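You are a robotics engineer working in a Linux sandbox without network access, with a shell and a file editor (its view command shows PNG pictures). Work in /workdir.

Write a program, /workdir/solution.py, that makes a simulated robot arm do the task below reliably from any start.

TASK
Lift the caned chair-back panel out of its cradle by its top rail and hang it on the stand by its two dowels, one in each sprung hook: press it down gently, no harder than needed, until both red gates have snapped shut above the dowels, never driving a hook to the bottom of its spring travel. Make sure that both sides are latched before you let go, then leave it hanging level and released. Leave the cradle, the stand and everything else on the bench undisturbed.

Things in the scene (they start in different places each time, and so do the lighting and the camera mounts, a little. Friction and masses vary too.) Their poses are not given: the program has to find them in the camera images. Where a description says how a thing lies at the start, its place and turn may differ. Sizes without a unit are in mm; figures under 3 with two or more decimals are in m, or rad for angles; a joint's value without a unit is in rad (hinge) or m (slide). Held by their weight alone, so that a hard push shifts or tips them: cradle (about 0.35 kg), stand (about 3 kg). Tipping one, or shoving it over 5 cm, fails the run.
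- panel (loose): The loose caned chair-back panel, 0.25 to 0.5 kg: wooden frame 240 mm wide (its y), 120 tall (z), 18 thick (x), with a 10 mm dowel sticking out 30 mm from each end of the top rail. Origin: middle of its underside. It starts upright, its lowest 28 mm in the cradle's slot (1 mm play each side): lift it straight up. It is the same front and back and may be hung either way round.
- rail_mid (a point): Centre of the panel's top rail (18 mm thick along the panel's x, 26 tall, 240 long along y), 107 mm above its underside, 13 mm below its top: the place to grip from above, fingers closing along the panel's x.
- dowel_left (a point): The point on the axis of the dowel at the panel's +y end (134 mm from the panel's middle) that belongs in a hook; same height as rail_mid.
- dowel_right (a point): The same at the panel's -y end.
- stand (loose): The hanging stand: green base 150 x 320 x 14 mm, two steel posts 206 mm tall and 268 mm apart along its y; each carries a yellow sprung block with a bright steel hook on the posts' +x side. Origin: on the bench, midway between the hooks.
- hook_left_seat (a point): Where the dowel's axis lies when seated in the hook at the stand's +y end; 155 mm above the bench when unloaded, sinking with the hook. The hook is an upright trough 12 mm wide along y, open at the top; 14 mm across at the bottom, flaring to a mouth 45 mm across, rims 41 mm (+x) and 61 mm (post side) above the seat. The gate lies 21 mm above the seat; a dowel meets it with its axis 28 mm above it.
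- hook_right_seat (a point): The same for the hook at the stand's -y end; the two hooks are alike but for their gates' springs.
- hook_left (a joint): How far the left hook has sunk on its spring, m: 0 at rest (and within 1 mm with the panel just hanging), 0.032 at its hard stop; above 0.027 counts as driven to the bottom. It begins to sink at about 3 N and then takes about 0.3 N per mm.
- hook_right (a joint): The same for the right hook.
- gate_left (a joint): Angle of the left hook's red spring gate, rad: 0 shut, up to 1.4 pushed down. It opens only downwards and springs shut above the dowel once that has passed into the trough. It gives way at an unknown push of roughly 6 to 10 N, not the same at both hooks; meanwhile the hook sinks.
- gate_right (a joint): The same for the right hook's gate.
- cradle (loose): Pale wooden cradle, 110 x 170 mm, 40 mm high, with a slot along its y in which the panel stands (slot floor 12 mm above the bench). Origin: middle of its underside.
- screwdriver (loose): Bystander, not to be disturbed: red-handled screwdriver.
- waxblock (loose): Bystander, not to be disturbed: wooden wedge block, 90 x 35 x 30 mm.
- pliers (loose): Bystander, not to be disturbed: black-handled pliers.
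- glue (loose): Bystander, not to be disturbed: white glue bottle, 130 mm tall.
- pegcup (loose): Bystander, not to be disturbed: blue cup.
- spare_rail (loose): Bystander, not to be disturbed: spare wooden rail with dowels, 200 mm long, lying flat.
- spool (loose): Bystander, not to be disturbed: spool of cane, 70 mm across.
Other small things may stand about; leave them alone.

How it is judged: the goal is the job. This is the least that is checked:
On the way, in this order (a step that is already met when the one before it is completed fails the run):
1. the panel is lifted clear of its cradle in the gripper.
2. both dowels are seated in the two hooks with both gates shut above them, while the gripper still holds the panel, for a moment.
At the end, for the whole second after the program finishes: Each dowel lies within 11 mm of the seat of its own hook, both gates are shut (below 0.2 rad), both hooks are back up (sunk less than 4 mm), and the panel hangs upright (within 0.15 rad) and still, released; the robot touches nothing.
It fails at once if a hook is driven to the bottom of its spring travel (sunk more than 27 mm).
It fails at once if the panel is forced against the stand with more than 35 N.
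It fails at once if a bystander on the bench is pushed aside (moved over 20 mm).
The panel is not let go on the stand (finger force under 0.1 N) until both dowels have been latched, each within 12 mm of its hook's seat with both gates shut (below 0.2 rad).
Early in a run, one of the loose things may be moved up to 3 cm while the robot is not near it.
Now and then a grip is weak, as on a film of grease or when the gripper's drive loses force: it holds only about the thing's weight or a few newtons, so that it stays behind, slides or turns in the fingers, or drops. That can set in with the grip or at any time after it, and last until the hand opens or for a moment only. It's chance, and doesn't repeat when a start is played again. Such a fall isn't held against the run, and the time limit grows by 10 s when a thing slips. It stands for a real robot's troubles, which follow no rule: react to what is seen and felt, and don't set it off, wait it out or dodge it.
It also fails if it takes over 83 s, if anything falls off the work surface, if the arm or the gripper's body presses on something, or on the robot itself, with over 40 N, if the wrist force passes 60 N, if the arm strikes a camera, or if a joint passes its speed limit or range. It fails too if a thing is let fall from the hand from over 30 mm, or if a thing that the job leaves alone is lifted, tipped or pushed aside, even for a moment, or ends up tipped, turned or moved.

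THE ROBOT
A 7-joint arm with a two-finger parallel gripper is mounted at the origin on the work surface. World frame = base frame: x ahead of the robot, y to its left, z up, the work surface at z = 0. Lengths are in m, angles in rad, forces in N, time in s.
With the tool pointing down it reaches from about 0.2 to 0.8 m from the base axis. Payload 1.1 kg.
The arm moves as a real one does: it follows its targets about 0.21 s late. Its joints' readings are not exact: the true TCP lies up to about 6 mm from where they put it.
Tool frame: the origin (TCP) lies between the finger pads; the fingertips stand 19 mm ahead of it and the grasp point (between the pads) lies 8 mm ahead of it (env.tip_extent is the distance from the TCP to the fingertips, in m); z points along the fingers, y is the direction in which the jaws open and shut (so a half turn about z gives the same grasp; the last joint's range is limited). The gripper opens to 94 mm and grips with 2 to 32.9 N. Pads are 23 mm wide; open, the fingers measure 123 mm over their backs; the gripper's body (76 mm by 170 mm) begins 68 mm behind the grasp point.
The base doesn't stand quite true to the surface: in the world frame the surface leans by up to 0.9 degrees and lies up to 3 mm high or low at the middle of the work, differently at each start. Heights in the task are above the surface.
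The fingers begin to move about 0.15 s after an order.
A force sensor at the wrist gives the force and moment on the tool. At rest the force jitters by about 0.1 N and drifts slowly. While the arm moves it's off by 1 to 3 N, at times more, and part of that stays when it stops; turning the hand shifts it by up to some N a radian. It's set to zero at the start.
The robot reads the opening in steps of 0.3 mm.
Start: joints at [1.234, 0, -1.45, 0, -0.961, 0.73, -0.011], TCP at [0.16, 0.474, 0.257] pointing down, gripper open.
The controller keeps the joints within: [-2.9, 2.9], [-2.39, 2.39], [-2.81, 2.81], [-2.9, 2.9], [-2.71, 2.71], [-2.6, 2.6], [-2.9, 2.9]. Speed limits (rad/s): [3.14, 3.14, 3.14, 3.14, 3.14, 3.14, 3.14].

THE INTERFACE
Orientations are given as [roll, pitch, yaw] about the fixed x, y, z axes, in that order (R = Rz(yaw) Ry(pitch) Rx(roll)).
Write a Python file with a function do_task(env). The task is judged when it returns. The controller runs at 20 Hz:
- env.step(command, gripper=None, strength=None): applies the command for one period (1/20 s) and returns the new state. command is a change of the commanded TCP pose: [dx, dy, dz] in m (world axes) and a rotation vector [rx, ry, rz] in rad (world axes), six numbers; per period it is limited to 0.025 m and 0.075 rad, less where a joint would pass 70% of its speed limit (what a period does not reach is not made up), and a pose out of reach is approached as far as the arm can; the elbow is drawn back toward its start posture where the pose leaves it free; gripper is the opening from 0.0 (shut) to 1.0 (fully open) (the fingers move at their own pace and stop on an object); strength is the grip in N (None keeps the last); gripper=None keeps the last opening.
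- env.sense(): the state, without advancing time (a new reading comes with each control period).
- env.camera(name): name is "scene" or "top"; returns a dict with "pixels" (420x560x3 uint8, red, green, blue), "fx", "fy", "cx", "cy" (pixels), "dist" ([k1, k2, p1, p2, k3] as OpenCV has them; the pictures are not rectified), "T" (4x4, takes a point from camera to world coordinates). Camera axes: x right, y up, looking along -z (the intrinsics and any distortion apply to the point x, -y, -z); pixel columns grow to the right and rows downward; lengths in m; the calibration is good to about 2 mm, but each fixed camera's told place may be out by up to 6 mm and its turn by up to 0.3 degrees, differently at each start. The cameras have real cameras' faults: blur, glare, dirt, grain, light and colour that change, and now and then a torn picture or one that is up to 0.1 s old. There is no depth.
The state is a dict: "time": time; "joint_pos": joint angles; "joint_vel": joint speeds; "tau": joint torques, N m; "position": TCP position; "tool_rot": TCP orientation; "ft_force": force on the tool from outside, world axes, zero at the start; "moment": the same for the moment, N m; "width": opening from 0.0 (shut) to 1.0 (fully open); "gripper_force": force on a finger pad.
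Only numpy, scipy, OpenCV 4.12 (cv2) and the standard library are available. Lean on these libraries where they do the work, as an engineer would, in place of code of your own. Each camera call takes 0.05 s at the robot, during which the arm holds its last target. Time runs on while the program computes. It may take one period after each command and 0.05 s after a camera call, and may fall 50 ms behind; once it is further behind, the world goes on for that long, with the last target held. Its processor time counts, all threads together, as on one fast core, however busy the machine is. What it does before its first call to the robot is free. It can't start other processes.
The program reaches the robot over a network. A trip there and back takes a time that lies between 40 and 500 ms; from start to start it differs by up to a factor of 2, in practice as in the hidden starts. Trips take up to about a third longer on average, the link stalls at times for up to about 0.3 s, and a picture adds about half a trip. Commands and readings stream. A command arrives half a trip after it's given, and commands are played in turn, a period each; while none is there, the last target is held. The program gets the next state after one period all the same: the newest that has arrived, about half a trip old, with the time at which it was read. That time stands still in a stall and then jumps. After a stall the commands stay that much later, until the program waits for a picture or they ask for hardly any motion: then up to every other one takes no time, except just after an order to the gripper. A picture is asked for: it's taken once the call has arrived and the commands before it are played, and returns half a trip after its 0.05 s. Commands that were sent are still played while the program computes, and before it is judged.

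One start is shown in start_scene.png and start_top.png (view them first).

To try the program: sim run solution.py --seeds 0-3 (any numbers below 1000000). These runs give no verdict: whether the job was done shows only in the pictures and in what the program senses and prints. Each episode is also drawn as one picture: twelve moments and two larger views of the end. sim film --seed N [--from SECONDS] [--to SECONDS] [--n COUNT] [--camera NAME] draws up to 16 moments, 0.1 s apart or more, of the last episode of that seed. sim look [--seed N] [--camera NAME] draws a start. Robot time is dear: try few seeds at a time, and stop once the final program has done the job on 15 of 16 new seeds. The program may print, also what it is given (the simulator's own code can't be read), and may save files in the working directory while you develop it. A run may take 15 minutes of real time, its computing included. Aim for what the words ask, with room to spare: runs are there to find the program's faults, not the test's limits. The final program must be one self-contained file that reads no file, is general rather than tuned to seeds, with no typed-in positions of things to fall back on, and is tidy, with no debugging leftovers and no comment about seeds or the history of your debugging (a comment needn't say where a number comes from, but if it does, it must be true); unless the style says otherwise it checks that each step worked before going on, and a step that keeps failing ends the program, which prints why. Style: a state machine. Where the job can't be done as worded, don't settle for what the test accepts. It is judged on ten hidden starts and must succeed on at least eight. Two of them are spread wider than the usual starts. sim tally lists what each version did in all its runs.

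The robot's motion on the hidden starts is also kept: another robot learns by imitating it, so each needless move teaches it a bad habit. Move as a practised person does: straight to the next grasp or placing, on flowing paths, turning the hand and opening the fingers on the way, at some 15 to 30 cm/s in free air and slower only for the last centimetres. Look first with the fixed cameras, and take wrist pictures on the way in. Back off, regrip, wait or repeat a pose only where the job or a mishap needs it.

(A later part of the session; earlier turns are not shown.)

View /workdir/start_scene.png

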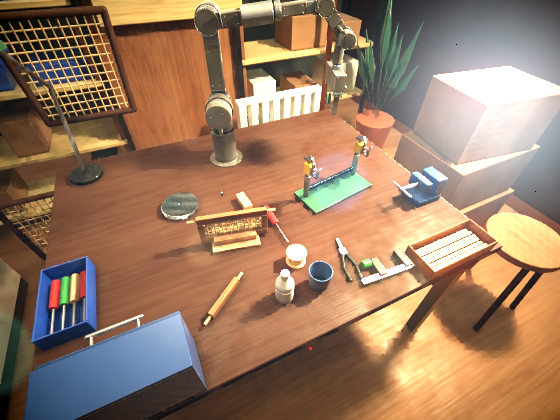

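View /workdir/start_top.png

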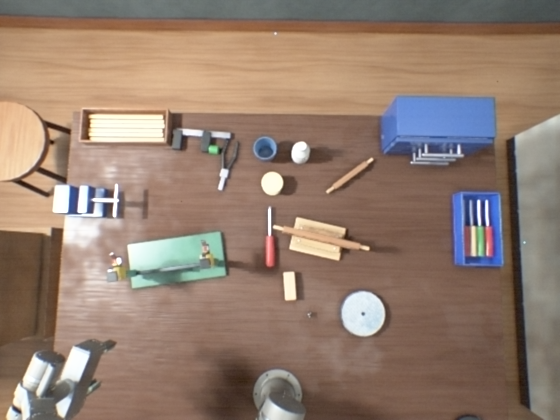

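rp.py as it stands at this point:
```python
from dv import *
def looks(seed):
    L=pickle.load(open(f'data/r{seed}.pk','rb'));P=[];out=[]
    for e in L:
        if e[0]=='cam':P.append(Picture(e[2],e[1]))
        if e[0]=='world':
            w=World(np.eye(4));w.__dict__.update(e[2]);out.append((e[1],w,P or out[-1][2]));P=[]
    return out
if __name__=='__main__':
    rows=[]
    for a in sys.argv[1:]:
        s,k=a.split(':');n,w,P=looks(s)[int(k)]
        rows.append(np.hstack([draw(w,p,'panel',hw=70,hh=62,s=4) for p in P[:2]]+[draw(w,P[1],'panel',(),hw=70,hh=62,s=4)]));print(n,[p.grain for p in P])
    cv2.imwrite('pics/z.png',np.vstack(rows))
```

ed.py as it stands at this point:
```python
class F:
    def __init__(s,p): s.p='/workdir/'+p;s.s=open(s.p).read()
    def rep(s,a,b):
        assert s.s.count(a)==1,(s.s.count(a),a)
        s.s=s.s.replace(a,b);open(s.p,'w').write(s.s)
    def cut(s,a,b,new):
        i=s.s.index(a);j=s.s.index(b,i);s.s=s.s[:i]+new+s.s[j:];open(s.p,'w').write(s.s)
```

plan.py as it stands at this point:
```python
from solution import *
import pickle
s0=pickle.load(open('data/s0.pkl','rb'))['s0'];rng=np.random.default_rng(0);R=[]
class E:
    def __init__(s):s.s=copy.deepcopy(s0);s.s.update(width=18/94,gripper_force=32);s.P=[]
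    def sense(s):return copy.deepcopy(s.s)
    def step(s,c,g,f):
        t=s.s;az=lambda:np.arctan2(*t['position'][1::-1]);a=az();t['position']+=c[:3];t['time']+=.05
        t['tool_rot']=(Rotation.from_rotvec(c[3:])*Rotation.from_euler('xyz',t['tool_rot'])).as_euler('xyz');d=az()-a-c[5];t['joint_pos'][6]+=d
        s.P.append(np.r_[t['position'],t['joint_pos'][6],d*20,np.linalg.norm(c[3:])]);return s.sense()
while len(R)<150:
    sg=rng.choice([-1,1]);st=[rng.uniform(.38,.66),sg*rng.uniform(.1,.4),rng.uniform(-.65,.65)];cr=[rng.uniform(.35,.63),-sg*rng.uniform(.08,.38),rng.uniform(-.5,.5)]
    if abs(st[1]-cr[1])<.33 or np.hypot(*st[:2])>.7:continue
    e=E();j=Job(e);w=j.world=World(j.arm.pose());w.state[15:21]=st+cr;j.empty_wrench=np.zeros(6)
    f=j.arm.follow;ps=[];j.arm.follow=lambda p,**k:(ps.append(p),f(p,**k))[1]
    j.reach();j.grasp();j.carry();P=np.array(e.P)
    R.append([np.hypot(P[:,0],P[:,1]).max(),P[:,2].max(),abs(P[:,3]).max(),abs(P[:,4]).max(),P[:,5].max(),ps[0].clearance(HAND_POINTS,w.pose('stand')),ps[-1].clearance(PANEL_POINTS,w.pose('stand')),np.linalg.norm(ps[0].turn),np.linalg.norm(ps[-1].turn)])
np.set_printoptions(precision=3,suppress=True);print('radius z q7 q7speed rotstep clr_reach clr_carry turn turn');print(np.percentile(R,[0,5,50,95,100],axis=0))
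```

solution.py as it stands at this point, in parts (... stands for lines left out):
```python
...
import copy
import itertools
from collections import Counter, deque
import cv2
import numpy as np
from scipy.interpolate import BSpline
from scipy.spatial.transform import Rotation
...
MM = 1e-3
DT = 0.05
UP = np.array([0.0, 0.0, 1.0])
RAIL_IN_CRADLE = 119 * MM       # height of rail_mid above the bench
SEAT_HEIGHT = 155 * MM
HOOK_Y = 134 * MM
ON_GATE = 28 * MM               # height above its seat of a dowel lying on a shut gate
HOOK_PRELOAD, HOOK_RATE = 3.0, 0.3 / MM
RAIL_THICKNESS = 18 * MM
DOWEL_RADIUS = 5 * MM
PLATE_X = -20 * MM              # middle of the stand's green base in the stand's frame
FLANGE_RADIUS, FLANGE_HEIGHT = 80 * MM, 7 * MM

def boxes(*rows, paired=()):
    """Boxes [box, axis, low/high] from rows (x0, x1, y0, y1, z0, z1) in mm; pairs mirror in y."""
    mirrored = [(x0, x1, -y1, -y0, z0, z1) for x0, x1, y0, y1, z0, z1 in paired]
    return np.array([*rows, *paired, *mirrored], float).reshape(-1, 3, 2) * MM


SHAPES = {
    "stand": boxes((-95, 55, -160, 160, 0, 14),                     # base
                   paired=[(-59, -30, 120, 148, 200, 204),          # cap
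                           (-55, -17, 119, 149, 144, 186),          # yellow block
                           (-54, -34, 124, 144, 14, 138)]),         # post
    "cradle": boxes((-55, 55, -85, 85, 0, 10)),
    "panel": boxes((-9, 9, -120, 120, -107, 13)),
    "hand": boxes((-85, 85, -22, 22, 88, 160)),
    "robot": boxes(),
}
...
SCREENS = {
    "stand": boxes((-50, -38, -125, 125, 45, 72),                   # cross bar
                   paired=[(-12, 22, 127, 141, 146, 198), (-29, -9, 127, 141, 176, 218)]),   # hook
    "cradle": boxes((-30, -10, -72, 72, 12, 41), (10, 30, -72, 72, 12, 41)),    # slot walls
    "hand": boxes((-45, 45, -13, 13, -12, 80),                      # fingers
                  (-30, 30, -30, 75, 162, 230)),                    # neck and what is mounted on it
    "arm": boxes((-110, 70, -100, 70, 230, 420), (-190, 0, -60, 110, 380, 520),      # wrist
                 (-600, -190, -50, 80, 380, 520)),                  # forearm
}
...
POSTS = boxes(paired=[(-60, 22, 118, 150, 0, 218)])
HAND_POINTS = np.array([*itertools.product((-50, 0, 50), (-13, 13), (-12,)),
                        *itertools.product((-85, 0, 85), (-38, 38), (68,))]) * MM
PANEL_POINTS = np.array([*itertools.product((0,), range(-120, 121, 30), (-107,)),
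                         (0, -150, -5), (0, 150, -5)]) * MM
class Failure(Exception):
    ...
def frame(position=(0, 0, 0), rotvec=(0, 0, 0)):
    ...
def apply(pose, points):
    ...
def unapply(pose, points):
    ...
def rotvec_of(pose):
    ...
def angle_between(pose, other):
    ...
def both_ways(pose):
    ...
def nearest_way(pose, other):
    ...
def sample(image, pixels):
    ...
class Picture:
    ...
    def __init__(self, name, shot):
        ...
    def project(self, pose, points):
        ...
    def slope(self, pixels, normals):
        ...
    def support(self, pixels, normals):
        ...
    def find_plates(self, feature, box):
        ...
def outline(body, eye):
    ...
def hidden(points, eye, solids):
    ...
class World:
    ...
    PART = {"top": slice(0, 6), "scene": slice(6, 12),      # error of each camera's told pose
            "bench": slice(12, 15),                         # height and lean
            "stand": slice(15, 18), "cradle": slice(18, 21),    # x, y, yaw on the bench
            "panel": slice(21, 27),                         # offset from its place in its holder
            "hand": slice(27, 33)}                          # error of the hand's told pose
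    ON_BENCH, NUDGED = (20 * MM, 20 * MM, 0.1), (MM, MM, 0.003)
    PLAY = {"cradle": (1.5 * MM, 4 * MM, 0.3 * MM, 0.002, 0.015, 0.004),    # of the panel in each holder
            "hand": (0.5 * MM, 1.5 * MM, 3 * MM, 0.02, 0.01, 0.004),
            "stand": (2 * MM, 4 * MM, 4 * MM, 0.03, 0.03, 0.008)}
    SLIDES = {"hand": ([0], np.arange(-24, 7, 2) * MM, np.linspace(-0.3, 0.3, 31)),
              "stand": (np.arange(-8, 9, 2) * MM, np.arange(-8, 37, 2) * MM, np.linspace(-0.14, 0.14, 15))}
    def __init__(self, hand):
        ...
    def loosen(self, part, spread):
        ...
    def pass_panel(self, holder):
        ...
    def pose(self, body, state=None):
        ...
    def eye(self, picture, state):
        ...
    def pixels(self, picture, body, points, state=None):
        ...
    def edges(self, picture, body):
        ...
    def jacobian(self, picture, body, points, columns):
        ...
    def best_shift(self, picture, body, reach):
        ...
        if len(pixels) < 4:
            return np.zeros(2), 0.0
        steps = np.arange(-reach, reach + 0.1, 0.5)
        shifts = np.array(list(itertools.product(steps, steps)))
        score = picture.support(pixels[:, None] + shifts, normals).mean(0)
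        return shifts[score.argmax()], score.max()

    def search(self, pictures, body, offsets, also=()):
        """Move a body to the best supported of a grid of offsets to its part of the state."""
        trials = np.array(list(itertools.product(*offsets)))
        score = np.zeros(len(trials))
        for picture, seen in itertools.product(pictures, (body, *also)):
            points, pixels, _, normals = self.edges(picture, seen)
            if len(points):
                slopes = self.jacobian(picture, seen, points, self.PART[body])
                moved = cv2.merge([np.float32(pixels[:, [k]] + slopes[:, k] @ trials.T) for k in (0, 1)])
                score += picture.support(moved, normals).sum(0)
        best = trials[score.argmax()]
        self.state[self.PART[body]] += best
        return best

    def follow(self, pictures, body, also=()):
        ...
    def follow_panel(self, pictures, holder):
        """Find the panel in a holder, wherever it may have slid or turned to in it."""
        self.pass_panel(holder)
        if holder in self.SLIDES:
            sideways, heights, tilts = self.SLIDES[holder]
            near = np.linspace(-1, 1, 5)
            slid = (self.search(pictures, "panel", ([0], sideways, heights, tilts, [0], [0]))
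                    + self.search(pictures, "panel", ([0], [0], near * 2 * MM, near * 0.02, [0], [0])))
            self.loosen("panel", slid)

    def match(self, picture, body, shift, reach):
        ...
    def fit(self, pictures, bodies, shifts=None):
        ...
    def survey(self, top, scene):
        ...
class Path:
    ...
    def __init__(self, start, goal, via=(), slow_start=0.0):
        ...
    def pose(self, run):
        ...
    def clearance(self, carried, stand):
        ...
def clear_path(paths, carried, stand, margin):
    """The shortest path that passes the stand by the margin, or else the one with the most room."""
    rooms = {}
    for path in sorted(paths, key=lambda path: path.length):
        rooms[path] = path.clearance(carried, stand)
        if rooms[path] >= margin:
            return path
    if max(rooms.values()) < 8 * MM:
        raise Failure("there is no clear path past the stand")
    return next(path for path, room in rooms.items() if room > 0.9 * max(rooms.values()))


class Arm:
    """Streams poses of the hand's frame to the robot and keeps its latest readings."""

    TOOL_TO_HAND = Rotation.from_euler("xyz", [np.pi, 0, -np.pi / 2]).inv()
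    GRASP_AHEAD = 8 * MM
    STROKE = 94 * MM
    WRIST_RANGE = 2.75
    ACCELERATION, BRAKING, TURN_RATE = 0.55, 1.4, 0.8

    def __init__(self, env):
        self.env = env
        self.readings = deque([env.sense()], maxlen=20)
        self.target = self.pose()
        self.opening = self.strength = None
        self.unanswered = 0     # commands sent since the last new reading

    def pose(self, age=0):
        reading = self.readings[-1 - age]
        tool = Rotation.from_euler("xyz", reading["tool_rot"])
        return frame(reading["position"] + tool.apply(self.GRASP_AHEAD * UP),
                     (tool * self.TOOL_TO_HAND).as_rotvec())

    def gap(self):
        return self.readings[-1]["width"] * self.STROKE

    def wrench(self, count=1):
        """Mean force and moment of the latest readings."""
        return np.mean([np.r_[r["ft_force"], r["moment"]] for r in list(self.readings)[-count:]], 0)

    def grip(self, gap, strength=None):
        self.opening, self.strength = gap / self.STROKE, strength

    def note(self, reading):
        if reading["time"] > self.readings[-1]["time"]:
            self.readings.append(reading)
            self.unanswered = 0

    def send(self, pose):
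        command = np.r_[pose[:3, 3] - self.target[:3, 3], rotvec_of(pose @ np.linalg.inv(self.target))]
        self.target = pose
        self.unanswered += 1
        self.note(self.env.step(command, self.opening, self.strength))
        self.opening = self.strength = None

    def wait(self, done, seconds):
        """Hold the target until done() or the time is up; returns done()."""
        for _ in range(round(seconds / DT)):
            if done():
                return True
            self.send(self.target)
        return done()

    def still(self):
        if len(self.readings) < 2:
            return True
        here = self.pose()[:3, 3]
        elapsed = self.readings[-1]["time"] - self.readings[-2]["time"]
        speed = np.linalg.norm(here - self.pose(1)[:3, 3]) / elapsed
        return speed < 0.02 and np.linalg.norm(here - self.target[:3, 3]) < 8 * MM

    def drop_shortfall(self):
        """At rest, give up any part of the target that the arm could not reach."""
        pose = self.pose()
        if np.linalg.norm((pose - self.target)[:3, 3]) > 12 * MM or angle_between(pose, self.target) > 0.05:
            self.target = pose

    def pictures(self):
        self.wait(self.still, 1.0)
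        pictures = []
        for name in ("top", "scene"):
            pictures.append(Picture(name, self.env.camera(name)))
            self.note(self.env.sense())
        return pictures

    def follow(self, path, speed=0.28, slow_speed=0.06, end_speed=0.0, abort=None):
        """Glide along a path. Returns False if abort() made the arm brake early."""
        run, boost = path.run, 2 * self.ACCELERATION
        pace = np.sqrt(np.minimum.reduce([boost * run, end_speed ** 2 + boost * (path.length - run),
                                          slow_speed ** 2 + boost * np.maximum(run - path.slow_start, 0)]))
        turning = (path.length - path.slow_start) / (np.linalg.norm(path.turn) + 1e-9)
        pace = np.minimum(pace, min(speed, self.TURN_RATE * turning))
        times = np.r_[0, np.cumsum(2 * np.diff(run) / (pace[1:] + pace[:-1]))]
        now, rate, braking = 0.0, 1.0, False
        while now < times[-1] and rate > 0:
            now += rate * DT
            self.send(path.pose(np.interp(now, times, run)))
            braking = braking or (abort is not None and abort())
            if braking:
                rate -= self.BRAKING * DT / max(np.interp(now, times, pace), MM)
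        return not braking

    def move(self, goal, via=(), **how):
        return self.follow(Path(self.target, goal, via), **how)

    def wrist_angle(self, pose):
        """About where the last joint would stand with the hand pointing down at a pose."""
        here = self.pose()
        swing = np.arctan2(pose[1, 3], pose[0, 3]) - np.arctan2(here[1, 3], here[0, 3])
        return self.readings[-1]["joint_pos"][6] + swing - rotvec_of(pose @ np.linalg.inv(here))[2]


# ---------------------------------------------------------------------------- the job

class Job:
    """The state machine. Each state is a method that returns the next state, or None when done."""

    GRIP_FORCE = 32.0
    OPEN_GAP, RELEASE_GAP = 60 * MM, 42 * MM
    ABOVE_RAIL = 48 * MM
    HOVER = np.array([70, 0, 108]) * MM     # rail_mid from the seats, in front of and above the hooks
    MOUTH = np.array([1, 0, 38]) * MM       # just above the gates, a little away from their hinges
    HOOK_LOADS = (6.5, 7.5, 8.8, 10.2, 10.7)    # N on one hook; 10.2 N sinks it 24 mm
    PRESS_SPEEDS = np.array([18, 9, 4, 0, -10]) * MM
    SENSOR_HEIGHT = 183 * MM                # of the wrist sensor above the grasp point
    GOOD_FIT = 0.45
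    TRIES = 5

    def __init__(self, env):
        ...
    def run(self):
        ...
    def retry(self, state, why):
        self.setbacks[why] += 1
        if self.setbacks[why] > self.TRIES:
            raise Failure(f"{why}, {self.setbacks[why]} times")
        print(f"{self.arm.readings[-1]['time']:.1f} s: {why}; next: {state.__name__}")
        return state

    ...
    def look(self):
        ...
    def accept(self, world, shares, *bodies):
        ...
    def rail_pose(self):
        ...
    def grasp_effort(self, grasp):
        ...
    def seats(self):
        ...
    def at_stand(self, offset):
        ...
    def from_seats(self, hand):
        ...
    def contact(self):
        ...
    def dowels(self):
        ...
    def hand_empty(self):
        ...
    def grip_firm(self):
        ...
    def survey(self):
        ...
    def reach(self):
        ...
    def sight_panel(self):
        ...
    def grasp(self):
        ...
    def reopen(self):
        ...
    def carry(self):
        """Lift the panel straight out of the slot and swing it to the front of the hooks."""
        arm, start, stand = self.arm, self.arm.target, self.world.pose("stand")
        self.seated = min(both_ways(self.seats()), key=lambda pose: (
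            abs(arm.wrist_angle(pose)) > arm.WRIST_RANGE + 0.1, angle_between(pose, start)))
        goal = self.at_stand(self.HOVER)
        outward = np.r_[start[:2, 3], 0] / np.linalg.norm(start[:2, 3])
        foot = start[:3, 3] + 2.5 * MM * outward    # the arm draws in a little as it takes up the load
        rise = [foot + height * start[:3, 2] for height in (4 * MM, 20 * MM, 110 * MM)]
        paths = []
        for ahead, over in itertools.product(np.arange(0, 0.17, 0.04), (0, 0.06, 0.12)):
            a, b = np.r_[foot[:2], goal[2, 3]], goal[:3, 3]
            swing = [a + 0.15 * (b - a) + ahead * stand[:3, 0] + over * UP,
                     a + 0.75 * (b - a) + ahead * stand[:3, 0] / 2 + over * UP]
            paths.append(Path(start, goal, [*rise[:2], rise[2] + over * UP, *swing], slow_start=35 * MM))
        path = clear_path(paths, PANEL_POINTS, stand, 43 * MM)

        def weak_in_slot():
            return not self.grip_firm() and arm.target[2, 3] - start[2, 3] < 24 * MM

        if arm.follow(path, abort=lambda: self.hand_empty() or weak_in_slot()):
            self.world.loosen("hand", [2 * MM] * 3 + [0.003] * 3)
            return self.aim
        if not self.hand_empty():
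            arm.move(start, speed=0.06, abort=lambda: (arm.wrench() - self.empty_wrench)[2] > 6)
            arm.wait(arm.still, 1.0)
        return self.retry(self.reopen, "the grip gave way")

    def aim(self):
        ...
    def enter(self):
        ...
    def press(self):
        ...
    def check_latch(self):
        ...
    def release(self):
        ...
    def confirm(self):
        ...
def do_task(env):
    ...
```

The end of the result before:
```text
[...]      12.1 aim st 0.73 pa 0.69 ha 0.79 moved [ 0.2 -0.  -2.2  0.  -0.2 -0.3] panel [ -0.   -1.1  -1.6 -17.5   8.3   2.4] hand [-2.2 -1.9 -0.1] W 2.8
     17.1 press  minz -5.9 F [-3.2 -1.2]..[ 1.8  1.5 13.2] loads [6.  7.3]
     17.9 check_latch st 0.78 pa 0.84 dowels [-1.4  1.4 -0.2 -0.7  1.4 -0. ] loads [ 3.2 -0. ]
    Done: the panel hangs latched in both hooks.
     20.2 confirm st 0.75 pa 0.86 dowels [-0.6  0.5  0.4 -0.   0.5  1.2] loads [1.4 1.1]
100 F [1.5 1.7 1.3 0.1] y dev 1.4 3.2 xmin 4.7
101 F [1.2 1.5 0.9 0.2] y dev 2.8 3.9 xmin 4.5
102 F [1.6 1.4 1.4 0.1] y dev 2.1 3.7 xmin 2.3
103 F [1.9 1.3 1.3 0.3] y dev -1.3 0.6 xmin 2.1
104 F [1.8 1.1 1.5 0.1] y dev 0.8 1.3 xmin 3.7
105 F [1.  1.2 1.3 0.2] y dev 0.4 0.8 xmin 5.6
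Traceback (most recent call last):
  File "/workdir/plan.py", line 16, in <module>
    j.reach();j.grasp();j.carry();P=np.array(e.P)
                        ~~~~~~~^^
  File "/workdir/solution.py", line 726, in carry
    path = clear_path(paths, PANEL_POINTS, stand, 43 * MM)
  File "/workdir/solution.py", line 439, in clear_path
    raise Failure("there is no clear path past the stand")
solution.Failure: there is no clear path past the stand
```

```bash
cd /workdir; sed -i "s/^    f=j.arm.follow;/    if Path(w.pose('panel'),frame(.01*UP)@w.pose('panel')).clearance(PANEL_POINTS,w.pose('stand'))<.02:continue\n&/" plan.py; python3 plan.py; python3 rp.py 100:2 100:3 100:4
```

View /workdir/pics/z.png

```text
aim [2.9832823276519775, 7.827517509460449]
check_latch [3.0469555854797363, 6.893654823303223]
confirm [2.9643750190734863, 7.5042314529418945]
Traceback (most recent call last):
  File "/workdir/plan.py", line 17, in <module>
    j.reach();j.grasp();j.carry();P=np.array(e.P)
                        ~~~~~~~^^
  File "/workdir/solution.py", line 726, in carry
    path = clear_path(paths, PANEL_POINTS, stand, 43 * MM)
  File "/workdir/solution.py", line 439, in clear_path
    raise Failure("there is no clear path past the stand")
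solution.Failure: there is no clear path past the stand
```

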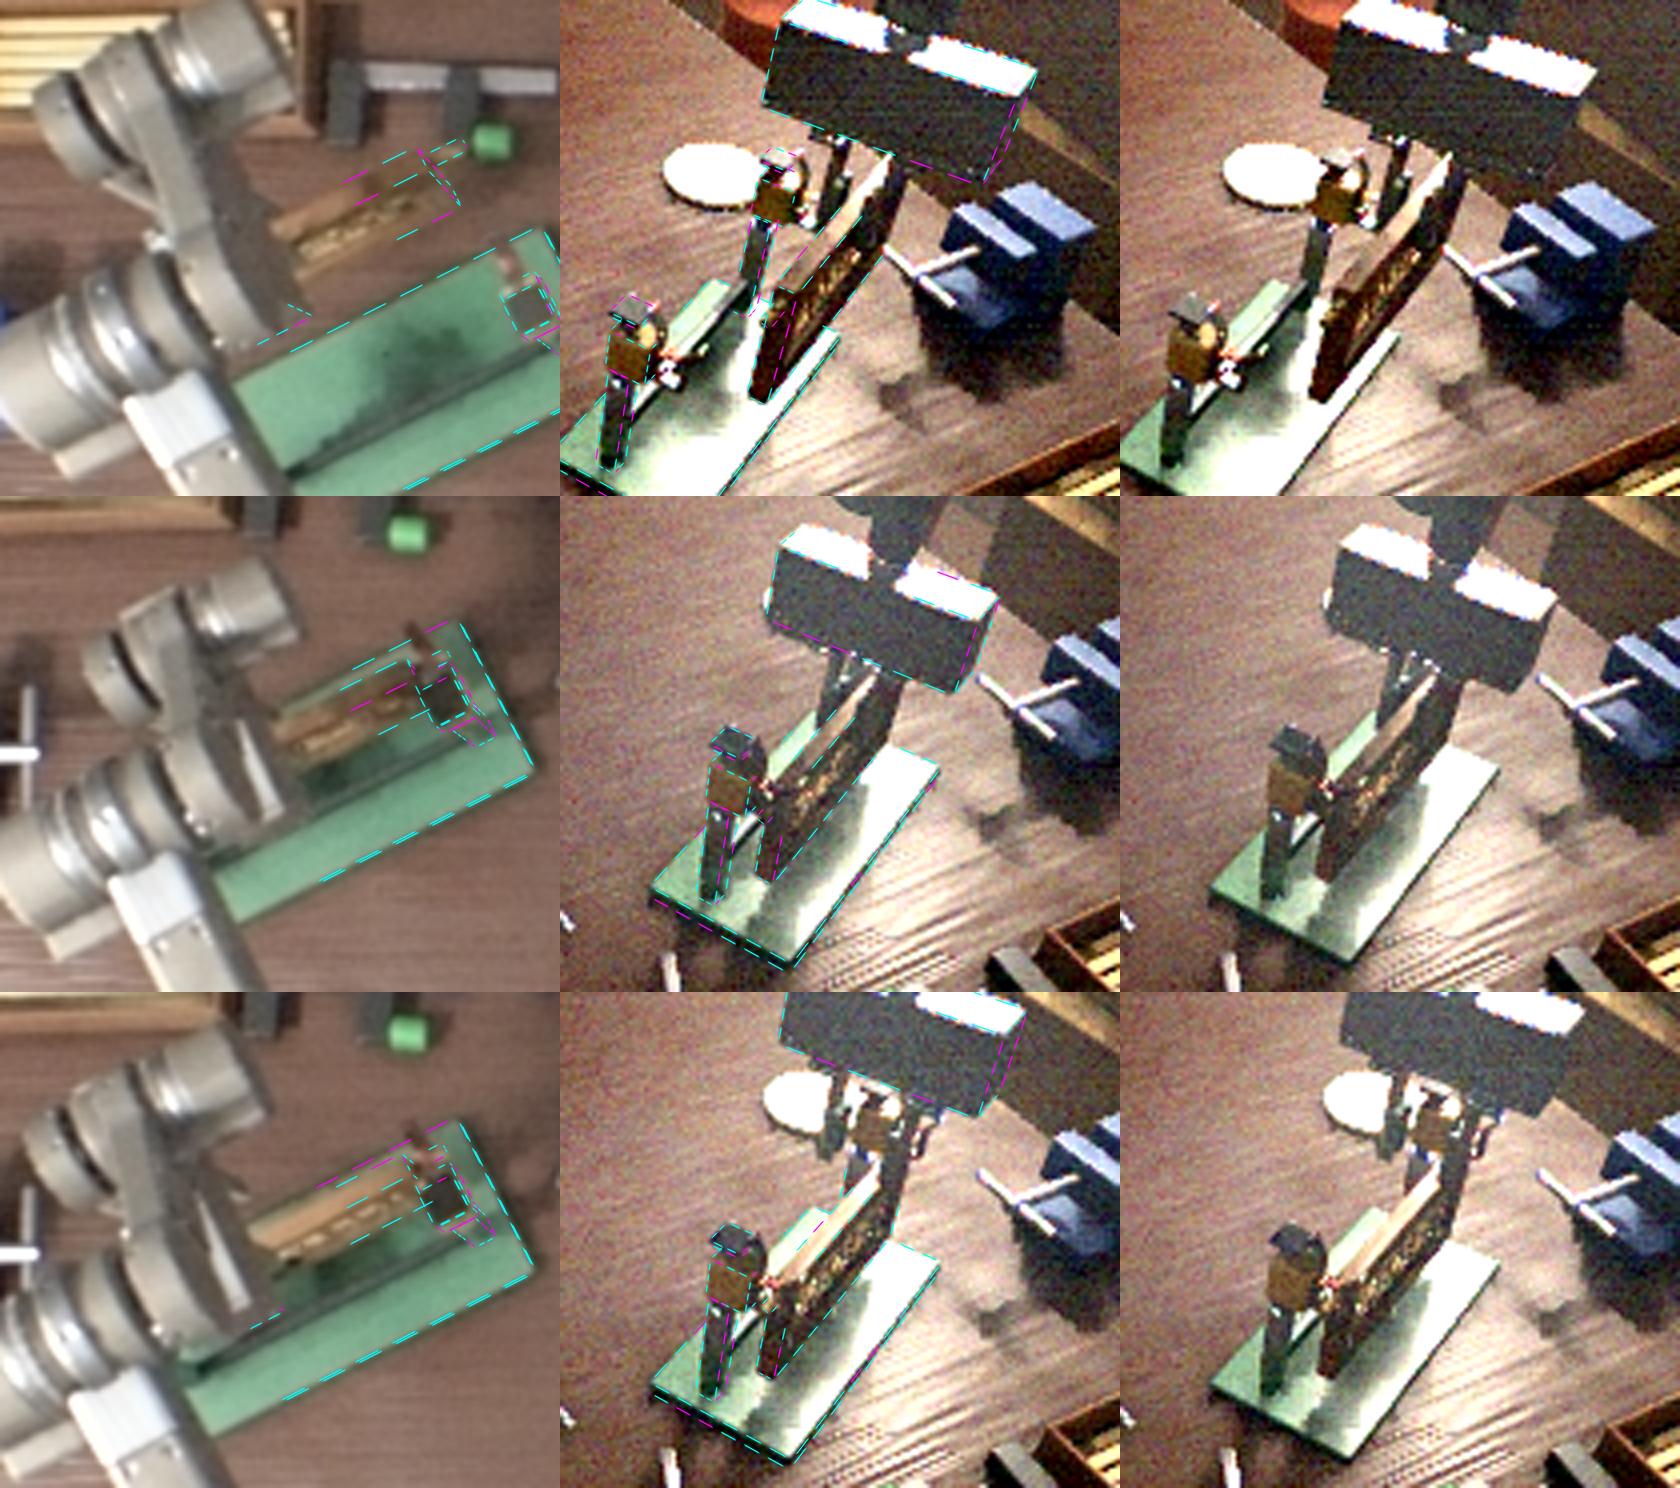

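```bash
cd /workdir; python3 - <<'E'
from ed import F
j=F('p3_job.py');a=F('p2_arm.py');v=F('p1_vision.py')
j.cut("        paths = []\n        for ahead, over","        path = clear_path(paths, PANEL","""        a, b = np.r_[foot[:2], goal[2, 3]], goal[:3, 3]
        round_front = [(ahead, 0, 0.75) for ahead in (0, 0.04, 0.08, 0.12)]
        over_posts = itertools.product((0, 0.05), (0.06, 0.11, 0.15), (0.75, 1))
        paths = []
        for ahead, over, share in (*round_front, *over_posts):
            swing = [a + 0.15 * (b - a) + ahead * stand[:3, 0] + over * UP,
                     a + share * (b - a) + ahead * stand[:3, 0] / 2 + over * UP]
            paths.append(Path(start, goal, [*rise[:2], rise[2] + over * UP, *swing], slow_start=35 * MM))
""")
v.rep('''offsets, also=()):
        """Move a body to the best supported of a grid of offsets to its part of the state."""''','''offsets, also=(), expected=np.inf):
        """Move a body to the best supported of a grid of offsets to its part of the state.

        An offset larger than expected has to be clearly better than those that are not.
        """''')
v.rep("        best = trials[score.argmax()]\n","        score[(np.abs(trials) > expected).any(1)] *= 0.85\n        best = trials[score.argmax()]\n")
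v.cut("            near = np.linspace(-1, 1, 5)",'            self.loosen("panel", slid)','''            near, expected = np.linspace(-1, 1, 5), 1.1 * np.array(self.PLAY[holder])
            slid = (self.search(pictures, "panel", ([0], sideways, heights, tilts, [0], [0]), (), expected)
                    + self.search(pictures, "panel", ([0], [0], near * MM, near * 0.01, [0], [0])))
''')
E
cat p1_vision.py p2_arm.py p3_job.py > solution.py; python3 plan.py; cat > re_.py <<'E'
from rp import *
import glob
for f in sorted(glob.glob('data/r*.pk')):
    s=f[6:-3];o=[]
    for n,w,P in looks(s):
        if n in('aim','check_latch','confirm'):
            old=w.state[23:25].copy();w.follow_panel(P,w.holder);q=w.fit(P,('stand','panel'));o.append('%s %.0f/%.0f>%.0f/%.0f %.2f'%(n[:2],*old*1e3,*w.state[23:25]*1e3,q['panel']))
    print(s,' | '.join(o))
E
OMP_NUM_THREADS=1 python3 re_.py
```

```text
radius z q7 q7speed rotstep clr_reach clr_carry turn turn
[[0.499 0.271 0.526 0.523 0.002 0.031 0.043 0.007 0.   ]
 [0.553 0.271 1.461 0.614 0.003 0.05  0.044 0.018 0.018]
 [0.653 0.289 2.019 0.999 0.016 0.151 0.048 0.312 0.332]
 [0.743 0.421 2.559 1.357 0.041 0.436 0.048 0.765 0.924]
 [0.764 0.421 2.689 1.509 0.06  0.535 0.048 3.127 2.186]]
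0 ai -0/-7>-1/-4 0.59 | ch -7/-18>-6/-8 0.78 | co -2/3>-2/10 0.62
1 ai -1/5>-1/5 0.86 | ch 1/-15>1/-13 0.92 | co 1/-8>1/-6 0.96
10 ai -1/-18>-1/-15 0.68 | ch -2/-7>-2/-7 0.83 | co -0/-10>0/-13 0.86
100 ai 3/15>4/21 0.64 | ch 1/44>1/23 0.71 | co 3/-10>3/-10 0.76
101 ai -1/12>-2/10 0.86 | ch -0/-9>-0/-12 0.93 | co -1/-5>-1/-5 0.88
102 ai -1/4>-1/3 0.74 | ch 4/-3>3/-5 0.80 | co -0/9>0/4 0.80
103 ai -1/5>-1/3 0.86 | ch 0/-7>0/-9 0.92 | co -0/0>-0/1 0.93
104 ai -0/-2>-0/-2 0.71 | ch 1/-4>1/-6 0.80 | co 2/-1>2/-2 0.90
105 ai -2/-18>-2/-14 0.68 | ch -0/-1>-0/2 0.84 | co 1/-3>1/-4 0.84
11 ai -2/9>-2/6 0.86 | ch 2/-7>2/-6 0.97 | co 1/-1>1/-1 0.98
12 ai -5/-8>-5/-7 0.79 | ch -1/5>-1/7 0.72 | co -1/17>-1/19 0.72
13 
14 ai -2/29>-2/37 0.68 | ch 27/0>27/2 0.70 | ch 30/-4>31/1 0.68 | ch 7/6>6/-1 0.74 | co -2/-30>-1/-31 0.70
15 ai -2/9>-2/7 0.81 | ch 0/-11>1/-11 0.93 | co 1/-8>1/-6 0.92
16 ai -1/10>-0/11 0.86 | ch 29/-7>29/-6 0.88 | ch 26/1>26/0 0.85 | ch 0/6>1/7 0.82 | co -2/6>-2/4 0.80
17 ai -3/-22>-3/-23 0.75 | ch -1/1>-1/-1 0.78 | co 0/-6>0/-5 0.88
18 ai -1/6>-1/4 0.84 | ch 1/-21>1/-20 0.86 | co 0/-13>0/-13 0.88
19 ai 1/8>1/8 0.80 | ch 1/-15>1/-13 0.90 | co 1/5>1/4 0.87
2 ai -1/1>-1/-1 0.64 | ch -2/-27>-2/-27 0.76 | co -0/-9>-0/-9 0.93
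20 ai -0/5>-0/4 0.89 | ch 29/-4>29/-2 0.85 | ch -5/-23>-4/-21 0.86 | co -0/-3>-0/-7 0.88
21 ai 1/-2>1/-4 0.88 | ch 0/-12>0/-16 0.90 | co -0/5>-0/5 0.92
22 ai 3/16>3/18 0.79 | ch 2/-10>2/-10 0.96 | co 0/-5>0/-5 0.95
23 ai 0/16>0/14 0.82 | ch 1/-16>0/-17 0.91 | co -0/-6>-0/-6 0.90
3 ai -2/21>-2/19 0.84 | ch 0/-13>0/-6 0.88 | co 1/1>1/-0 0.90
4 
5 ai -1/-2>-1/-10 0.70 | ch -5/-25>-5/-24 0.86 | co 2/-5>1/-4 0.80
6 ai -1/7>-2/13 0.67 | ch 0/-4>0/-5 0.89 | co 1/-7>0/-4 0.85
7 ai -1/-14>-1/-2 0.67 | ch 1/9>1/7 0.80 | co 1/5>1/3 0.84
8 ai -2/-30>-2/-27 0.65 | ch 1/-8>1/-11 0.80 | co -0/-5>1/-10 0.75
9 ai -1/-4>-1/-4 0.75 | ch 3/-19>3/-20 0.87 | co 2/-18>2/-19 0.89
```

```bash
cd /workdir; cat p1_vision.py p2_arm.py > probe.py; cat >> probe.py <<'E'
def do_task(env):
    a=Arm(env)
    for p in((.6,0,.413),(.68,0,.413),(.72,0,.413),(.76,0,.413),(.76,0,.36),(.79,0,.27)):
        a.move(frame(p));a.wait(lambda:False,.6);print(p,a.pose()[:3,3].round(3),rotvec_of(a.pose()).round(3),a.readings[-1]['joint_pos'].round(2))
E
sim run probe.py --seeds 4; sed -i 's/R.append(\[np.hypot(P\[:,0\],P\[:,1\]).max(),/R.append([(np.hypot(P[:,0],P[:,1])*(P[:,2]>.36)).max(),/' plan.py; python3 plan.py
```

```text
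seed 4: ran (11.45 s)
  peaks (forces smoothed over 0.04 s; joint_speed as a share of its limit): {'wrist_N': 0.71, 'joint_speed': 0.49}
  printed:
    (0.6, 0, 0.413) [0.599 0.    0.414] [ 0.001  0.    -0.   ] [-0.01  0.34 -0.76  0.   -0.85  1.18 -1.58]
    (0.68, 0, 0.413) [ 0.68  -0.     0.414] [0.002 0.    0.   ] [-0.01  0.62 -0.44  0.   -0.66  1.41 -1.58]
    (0.72, 0, 0.413) [ 0.719 -0.001  0.413] [ 0.002  0.003 -0.002] [-0.01  0.81 -0.23  0.   -0.46  1.64 -1.58]
    (0.76, 0, 0.413) [ 0.748 -0.001  0.41 ] [ 0.002 -0.005 -0.002] [-0.01  1.03 -0.01  0.   -0.01  2.1  -1.58]
    (0.76, 0, 0.36) [0.75  0.001 0.356] [ 0.002 -0.006 -0.   ] [-0.01  0.79 -0.43  0.   -0.21  1.71 -1.58]
    (0.79, 0, 0.27) [0.777 0.001 0.265] [ 0.002 -0.002 -0.   ] [-0.01  0.86 -0.46  0.   -0.36  1.45 -1.58]
seed 4 drawn, picture: /workdir/pics/film_70_4.png
1 run
radius z q7 q7speed rotstep clr_reach clr_carry turn turn
[[0.    0.271 0.526 0.523 0.002 0.031 0.043 0.007 0.   ]
 [0.    0.271 1.461 0.614 0.003 0.05  0.044 0.018 0.018]
 [0.    0.289 2.019 0.999 0.016 0.151 0.048 0.312 0.332]
 [0.719 0.421 2.559 1.357 0.041 0.436 0.048 0.765 0.924]
 [0.755 0.421 2.689 1.509 0.06  0.535 0.048 3.127 2.186]]
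```

```bash
cd /workdir; python3 - <<'E'
from ed import F
a=F('p2_arm.py');j=F('p3_job.py');v=F('p1_vision.py')
a.rep("(pose - self.target)[:3, 3]) > 12 * MM","(pose - self.target)[:2, 3]) > 4 * MM")
a.rep("    ACCELERATION, BRAKING, TURN_RATE = 0.55, 1.4, 0.8\n","    ACCELERATION, BRAKING = 0.55, 1.4       # m/s^2\n    TURN_RATE = 0.8                         # rad/s, mean over a move\n")
j.rep("    PRESS_SPEEDS = np.array([18, 9, 4, 0, -10]) * MM\n","    PRESS_SPEEDS = np.array([18, 9, 4, 0, -10]) * MM    # per second, downward, at those loads\n")
j.rep("    GOOD_FIT = 0.45\n    TRIES = 5\n","    GOOD_FIT = 0.45                         # share of a body's visible edges that must be matched\n    RETRIES = 5\n")
j.rep("self.TRIES","self.RETRIES")
v.rep("SHAPES = {","# Parts whose edges are fitted to the pictures, each in its body's frame.\nSHAPES = {")
E
cat p1_vision.py p2_arm.py p3_job.py > solution.py; awk 'length>118' solution.py; grep -n -i 'seed\|pickle\|open(' solution.py; wc -l solution.py; sim run solution.py --seeds 2000-2007
```

```text
710:    def reopen(self):
859 solution.py
seed 2000: ran (18.97 s, 0.57 s of it while the program computed)
  peaks (forces smoothed over 0.04 s; joint_speed as a share of its limit): {'wrist_N': 9.11, 'joint_speed': 0.26}
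  printed:
    Done: the panel hangs latched in both hooks.
seed 2001: ran (20.05 s, 0.63 s of it while the program computed)
  peaks (forces smoothed over 0.04 s; joint_speed as a share of its limit): {'wrist_N': 7.89, 'joint_speed': 0.34}
  printed:
    Done: the panel hangs latched in both hooks.
seed 2002: ran (19.18 s, 0.69 s of it while the program computed)
  peaks (forces smoothed over 0.04 s; joint_speed as a share of its limit): {'wrist_N': 9.13, 'joint_speed': 0.2}
  printed:
    Done: the panel hangs latched in both hooks.
seed 2003: ran (18.17 s, 0.57 s of it while the program computed)
  peaks (forces smoothed over 0.04 s; joint_speed as a share of its limit): {'wrist_N': 10.29, 'joint_speed': 0.32}
  printed:
    Done: the panel hangs latched in both hooks.
seed 2004: ran (21.21 s, 0.68 s of it while the program computed)
  peaks (forces smoothed over 0.04 s; joint_speed as a share of its limit): {'wrist_N': 10.74, 'joint_speed': 0.26}
  printed:
    Done: the panel hangs latched in both hooks.
seed 2005: ran (19.74 s, 0.67 s of it while the program computed)
  peaks (forces smoothed over 0.04 s; joint_speed as a share of its limit): {'wrist_N': 10.49, 'joint_speed': 0.32}
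  printed:
    Done: the panel hangs latched in both hooks.
seed 2006: ran (19.82 s, 0.65 s of it while the program computed)
  peaks (forces smoothed over 0.04 s; joint_speed as a share of its limit): {'wrist_N': 8.38, 'joint_speed': 0.31}
  printed:
    Done: the panel hangs latched in both hooks.
seed 2007: ran (19.2 s, 0.65 s of it while the program computed)
  peaks (forces smoothed over 0.04 s; joint_speed as a share of its limit): {'wrist_N': 9.93, 'joint_speed': 0.38}
  printed:
    Done: the panel hangs latched in both hooks.
seed 2000 drawn, picture: /workdir/pics/film_78_2000.png
seed 2001 drawn, picture: /workdir/pics/film_78_2001.png
seed 2002 drawn, picture: /workdir/pics/film_78_2002.png
seed 2003 drawn, picture: /workdir/pics/film_78_2003.png
seed 2004 drawn, picture: /workdir/pics/film_78_2004.png
seed 2005 drawn, picture: /workdir/pics/film_78_2005.png
seed 2006 drawn, picture: /workdir/pics/film_78_2006.png
seed 2007 drawn, picture: /workdir/pics/film_78_2007.png
8 run
```

```bash
cd /workdir; sim run solution.py --seeds 2008-2015 | grep -v 'printed\|drawn'; python3 - <<'E'
import cv2,glob,numpy as np
for k in (0,1):
    T=[]
    for s in range(2000+8*k,2008+8*k):
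        m=cv2.imread(sorted(glob.glob(f'pics/film_*_{s}.png'))[-1])
        a=cv2.resize(m[55:175,45:245],(480,288),interpolation=cv2.INTER_CUBIC);b=cv2.resize(m[785:1025,690:1090],(480,288),interpolation=cv2.INTER_CUBIC)
        cv2.putText(a,str(s),(5,22),0,.7,(0,255,255),2);T.append(np.hstack([a,b]))
    cv2.imwrite(f'pics/end{k}.png',np.vstack([np.hstack(T[i:i+2]) for i in range(0,8,2)]))
E
sim tally | tail -30
```

View /workdir/pics/end0.png

View /workdir/pics/end1.png

```text
seed 2008: ran (20.49 s, 0.64 s of it while the program computed)
  peaks (forces smoothed over 0.04 s; joint_speed as a share of its limit): {'wrist_N': 7.56, 'joint_speed': 0.23}
    Done: the panel hangs latched in both hooks.
seed 2009: ran (21.32 s, 0.68 s of it while the program computed)
  peaks (forces smoothed over 0.04 s; joint_speed as a share of its limit): {'wrist_N': 9.96, 'joint_speed': 0.32}
    Done: the panel hangs latched in both hooks.
seed 2010: ran (19.56 s, 0.52 s of it while the program computed)
  peaks (forces smoothed over 0.04 s; joint_speed as a share of its limit): {'wrist_N': 8.32, 'joint_speed': 0.22}
    Done: the panel hangs latched in both hooks.
seed 2011: ran (19.47 s, 0.66 s of it while the program computed)
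  peaks (forces smoothed over 0.04 s; joint_speed as a share of its limit): {'wrist_N': 8.73, 'joint_speed': 0.29}
    Done: the panel hangs latched in both hooks.
seed 2012: ran (21.11 s, 0.75 s of it while the program computed)
  peaks (forces smoothed over 0.04 s; joint_speed as a share of its limit): {'wrist_N': 8.44, 'joint_speed': 0.32}
    Done: the panel hangs latched in both hooks.
seed 2013: ran (19.52 s, 0.63 s of it while the program computed)
  peaks (forces smoothed over 0.04 s; joint_speed as a share of its limit): {'wrist_N': 10.3, 'joint_speed': 0.34}
    Done: the panel hangs latched in both hooks.
seed 2014: ran (19.52 s, 0.67 s of it while the program computed)
  peaks (forces smoothed over 0.04 s; joint_speed as a share of its limit): {'wrist_N': 8.74, 'joint_speed': 0.27}
    Done: the panel hangs latched in both hooks.
seed 2015: ran (19.29 s, 0.68 s of it while the program computed)
  peaks (forces smoothed over 0.04 s; joint_speed as a share of its limit): {'wrist_N': 9.12, 'joint_speed': 0.18}
    Done: the panel hangs latched in both hooks.
8 run
versions 1-7: 39 runs
version 8, dev.py: 1 runs, on seeds 8; peak wrist force 9 N, highest fall 0 mm, largest shift of a thing to be left alone 0 mm
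version 9, dev.py: 1 runs, on seeds 16; peak wrist force 15 N, highest fall 0 mm, largest shift of a thing to be left alone 0 mm
version 10, dev.py: 13 runs, on seeds 7,10-11,13-21,23; peak wrist force 13 N, highest fall 1 mm, largest shift of a thing to be left alone 0 mm
version 11, dev.py: 3 runs, on seeds 1,11,15; peak wrist force 9 N, highest fall 0 mm, largest shift of a thing to be left alone 0 mm
version 12, dev.py: 1 runs, on seeds 16; peak wrist force 14 N, highest fall 0 mm, largest shift of a thing to be left alone 0 mm
version 13, dev.py: 1 runs, on seeds 10; peak wrist force 19 N, highest fall 7 mm, largest shift of a thing to be left alone 0 mm
version 14, dev.py: 1 runs, on seeds 10; peak wrist force 11 N, highest fall 0 mm, largest shift of a thing to be left alone 0 mm
version 15, dev.py: 1 runs, on seeds 20; peak wrist force 10 N, highest fall 25 mm, largest shift of a thing to be left alone 0 mm
version 16, dev.py: 2 runs, on seeds 13-14; peak wrist force 14 N, highest fall 83 mm, largest shift of a thing to be left alone 8 mm
version 17, dev.py: 6 runs, on seeds 100-105; peak wrist force 11 N, highest fall 2 mm, largest shift of a thing to be left alone 0 mm
version 18, probe.py: 1 runs, on seeds 4; peak wrist force 1 N, highest fall 0 mm, largest shift of a thing to be left alone 0 mm
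version 19, solution.py as it stands: 16 runs, on seeds 2000-2015; peak wrist force 11 N, highest fall 1 mm, largest shift of a thing to be left alone 0 mm
```

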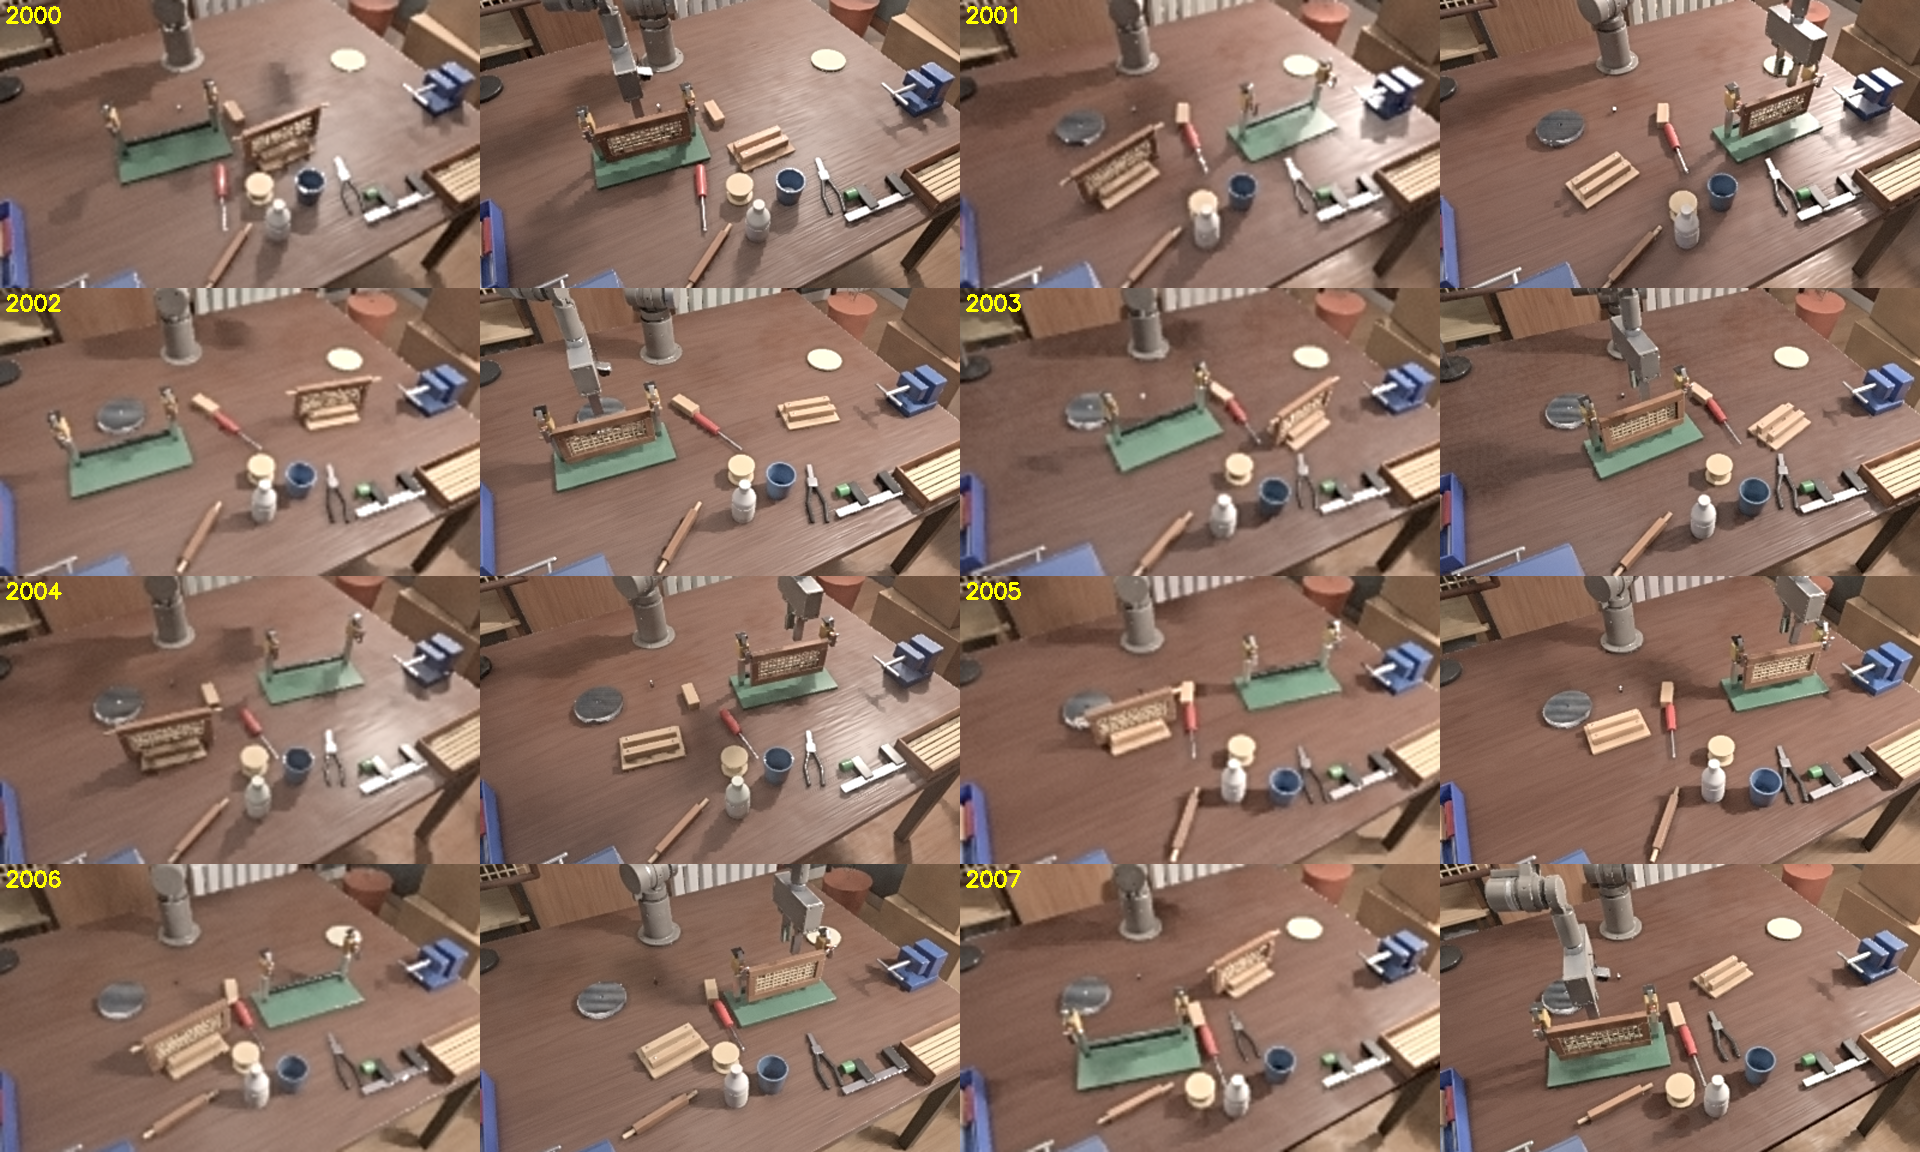

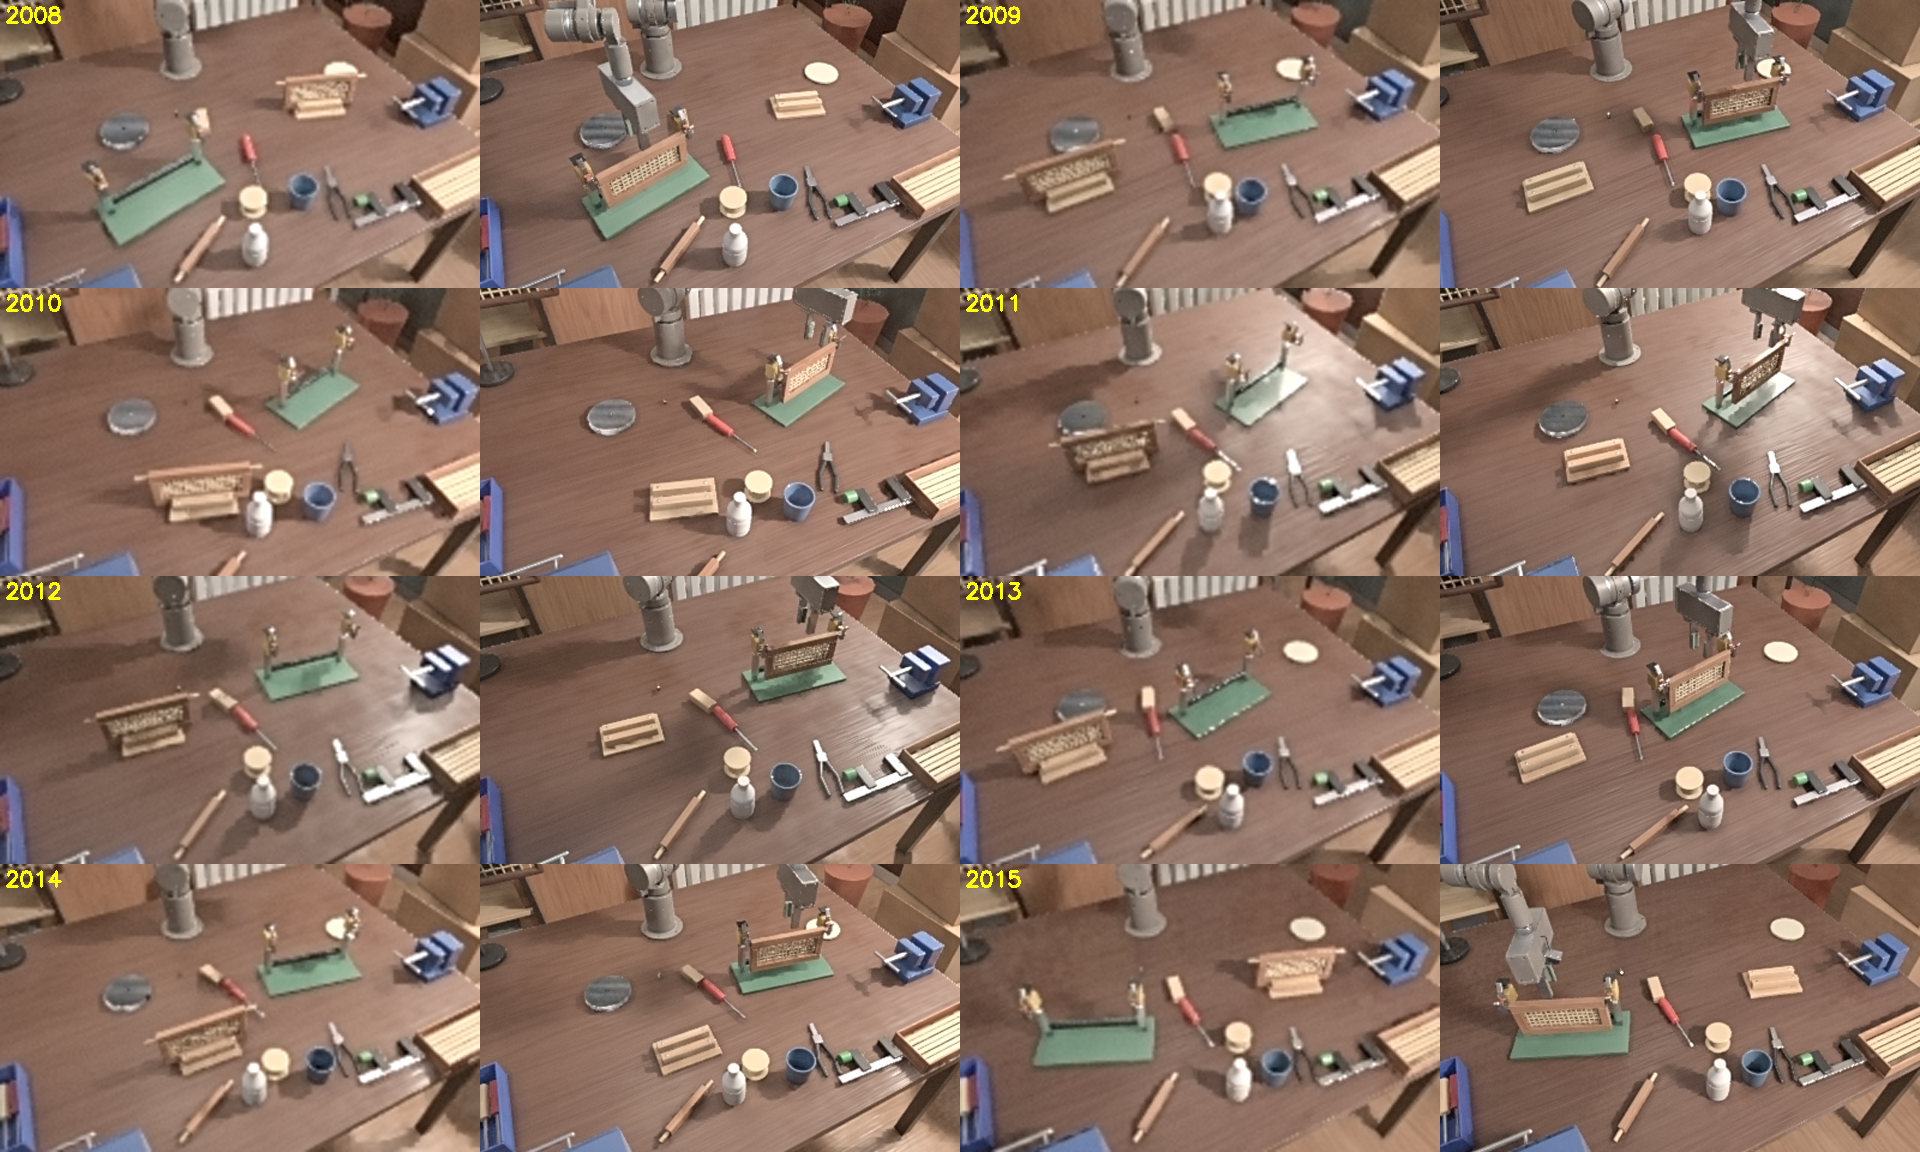

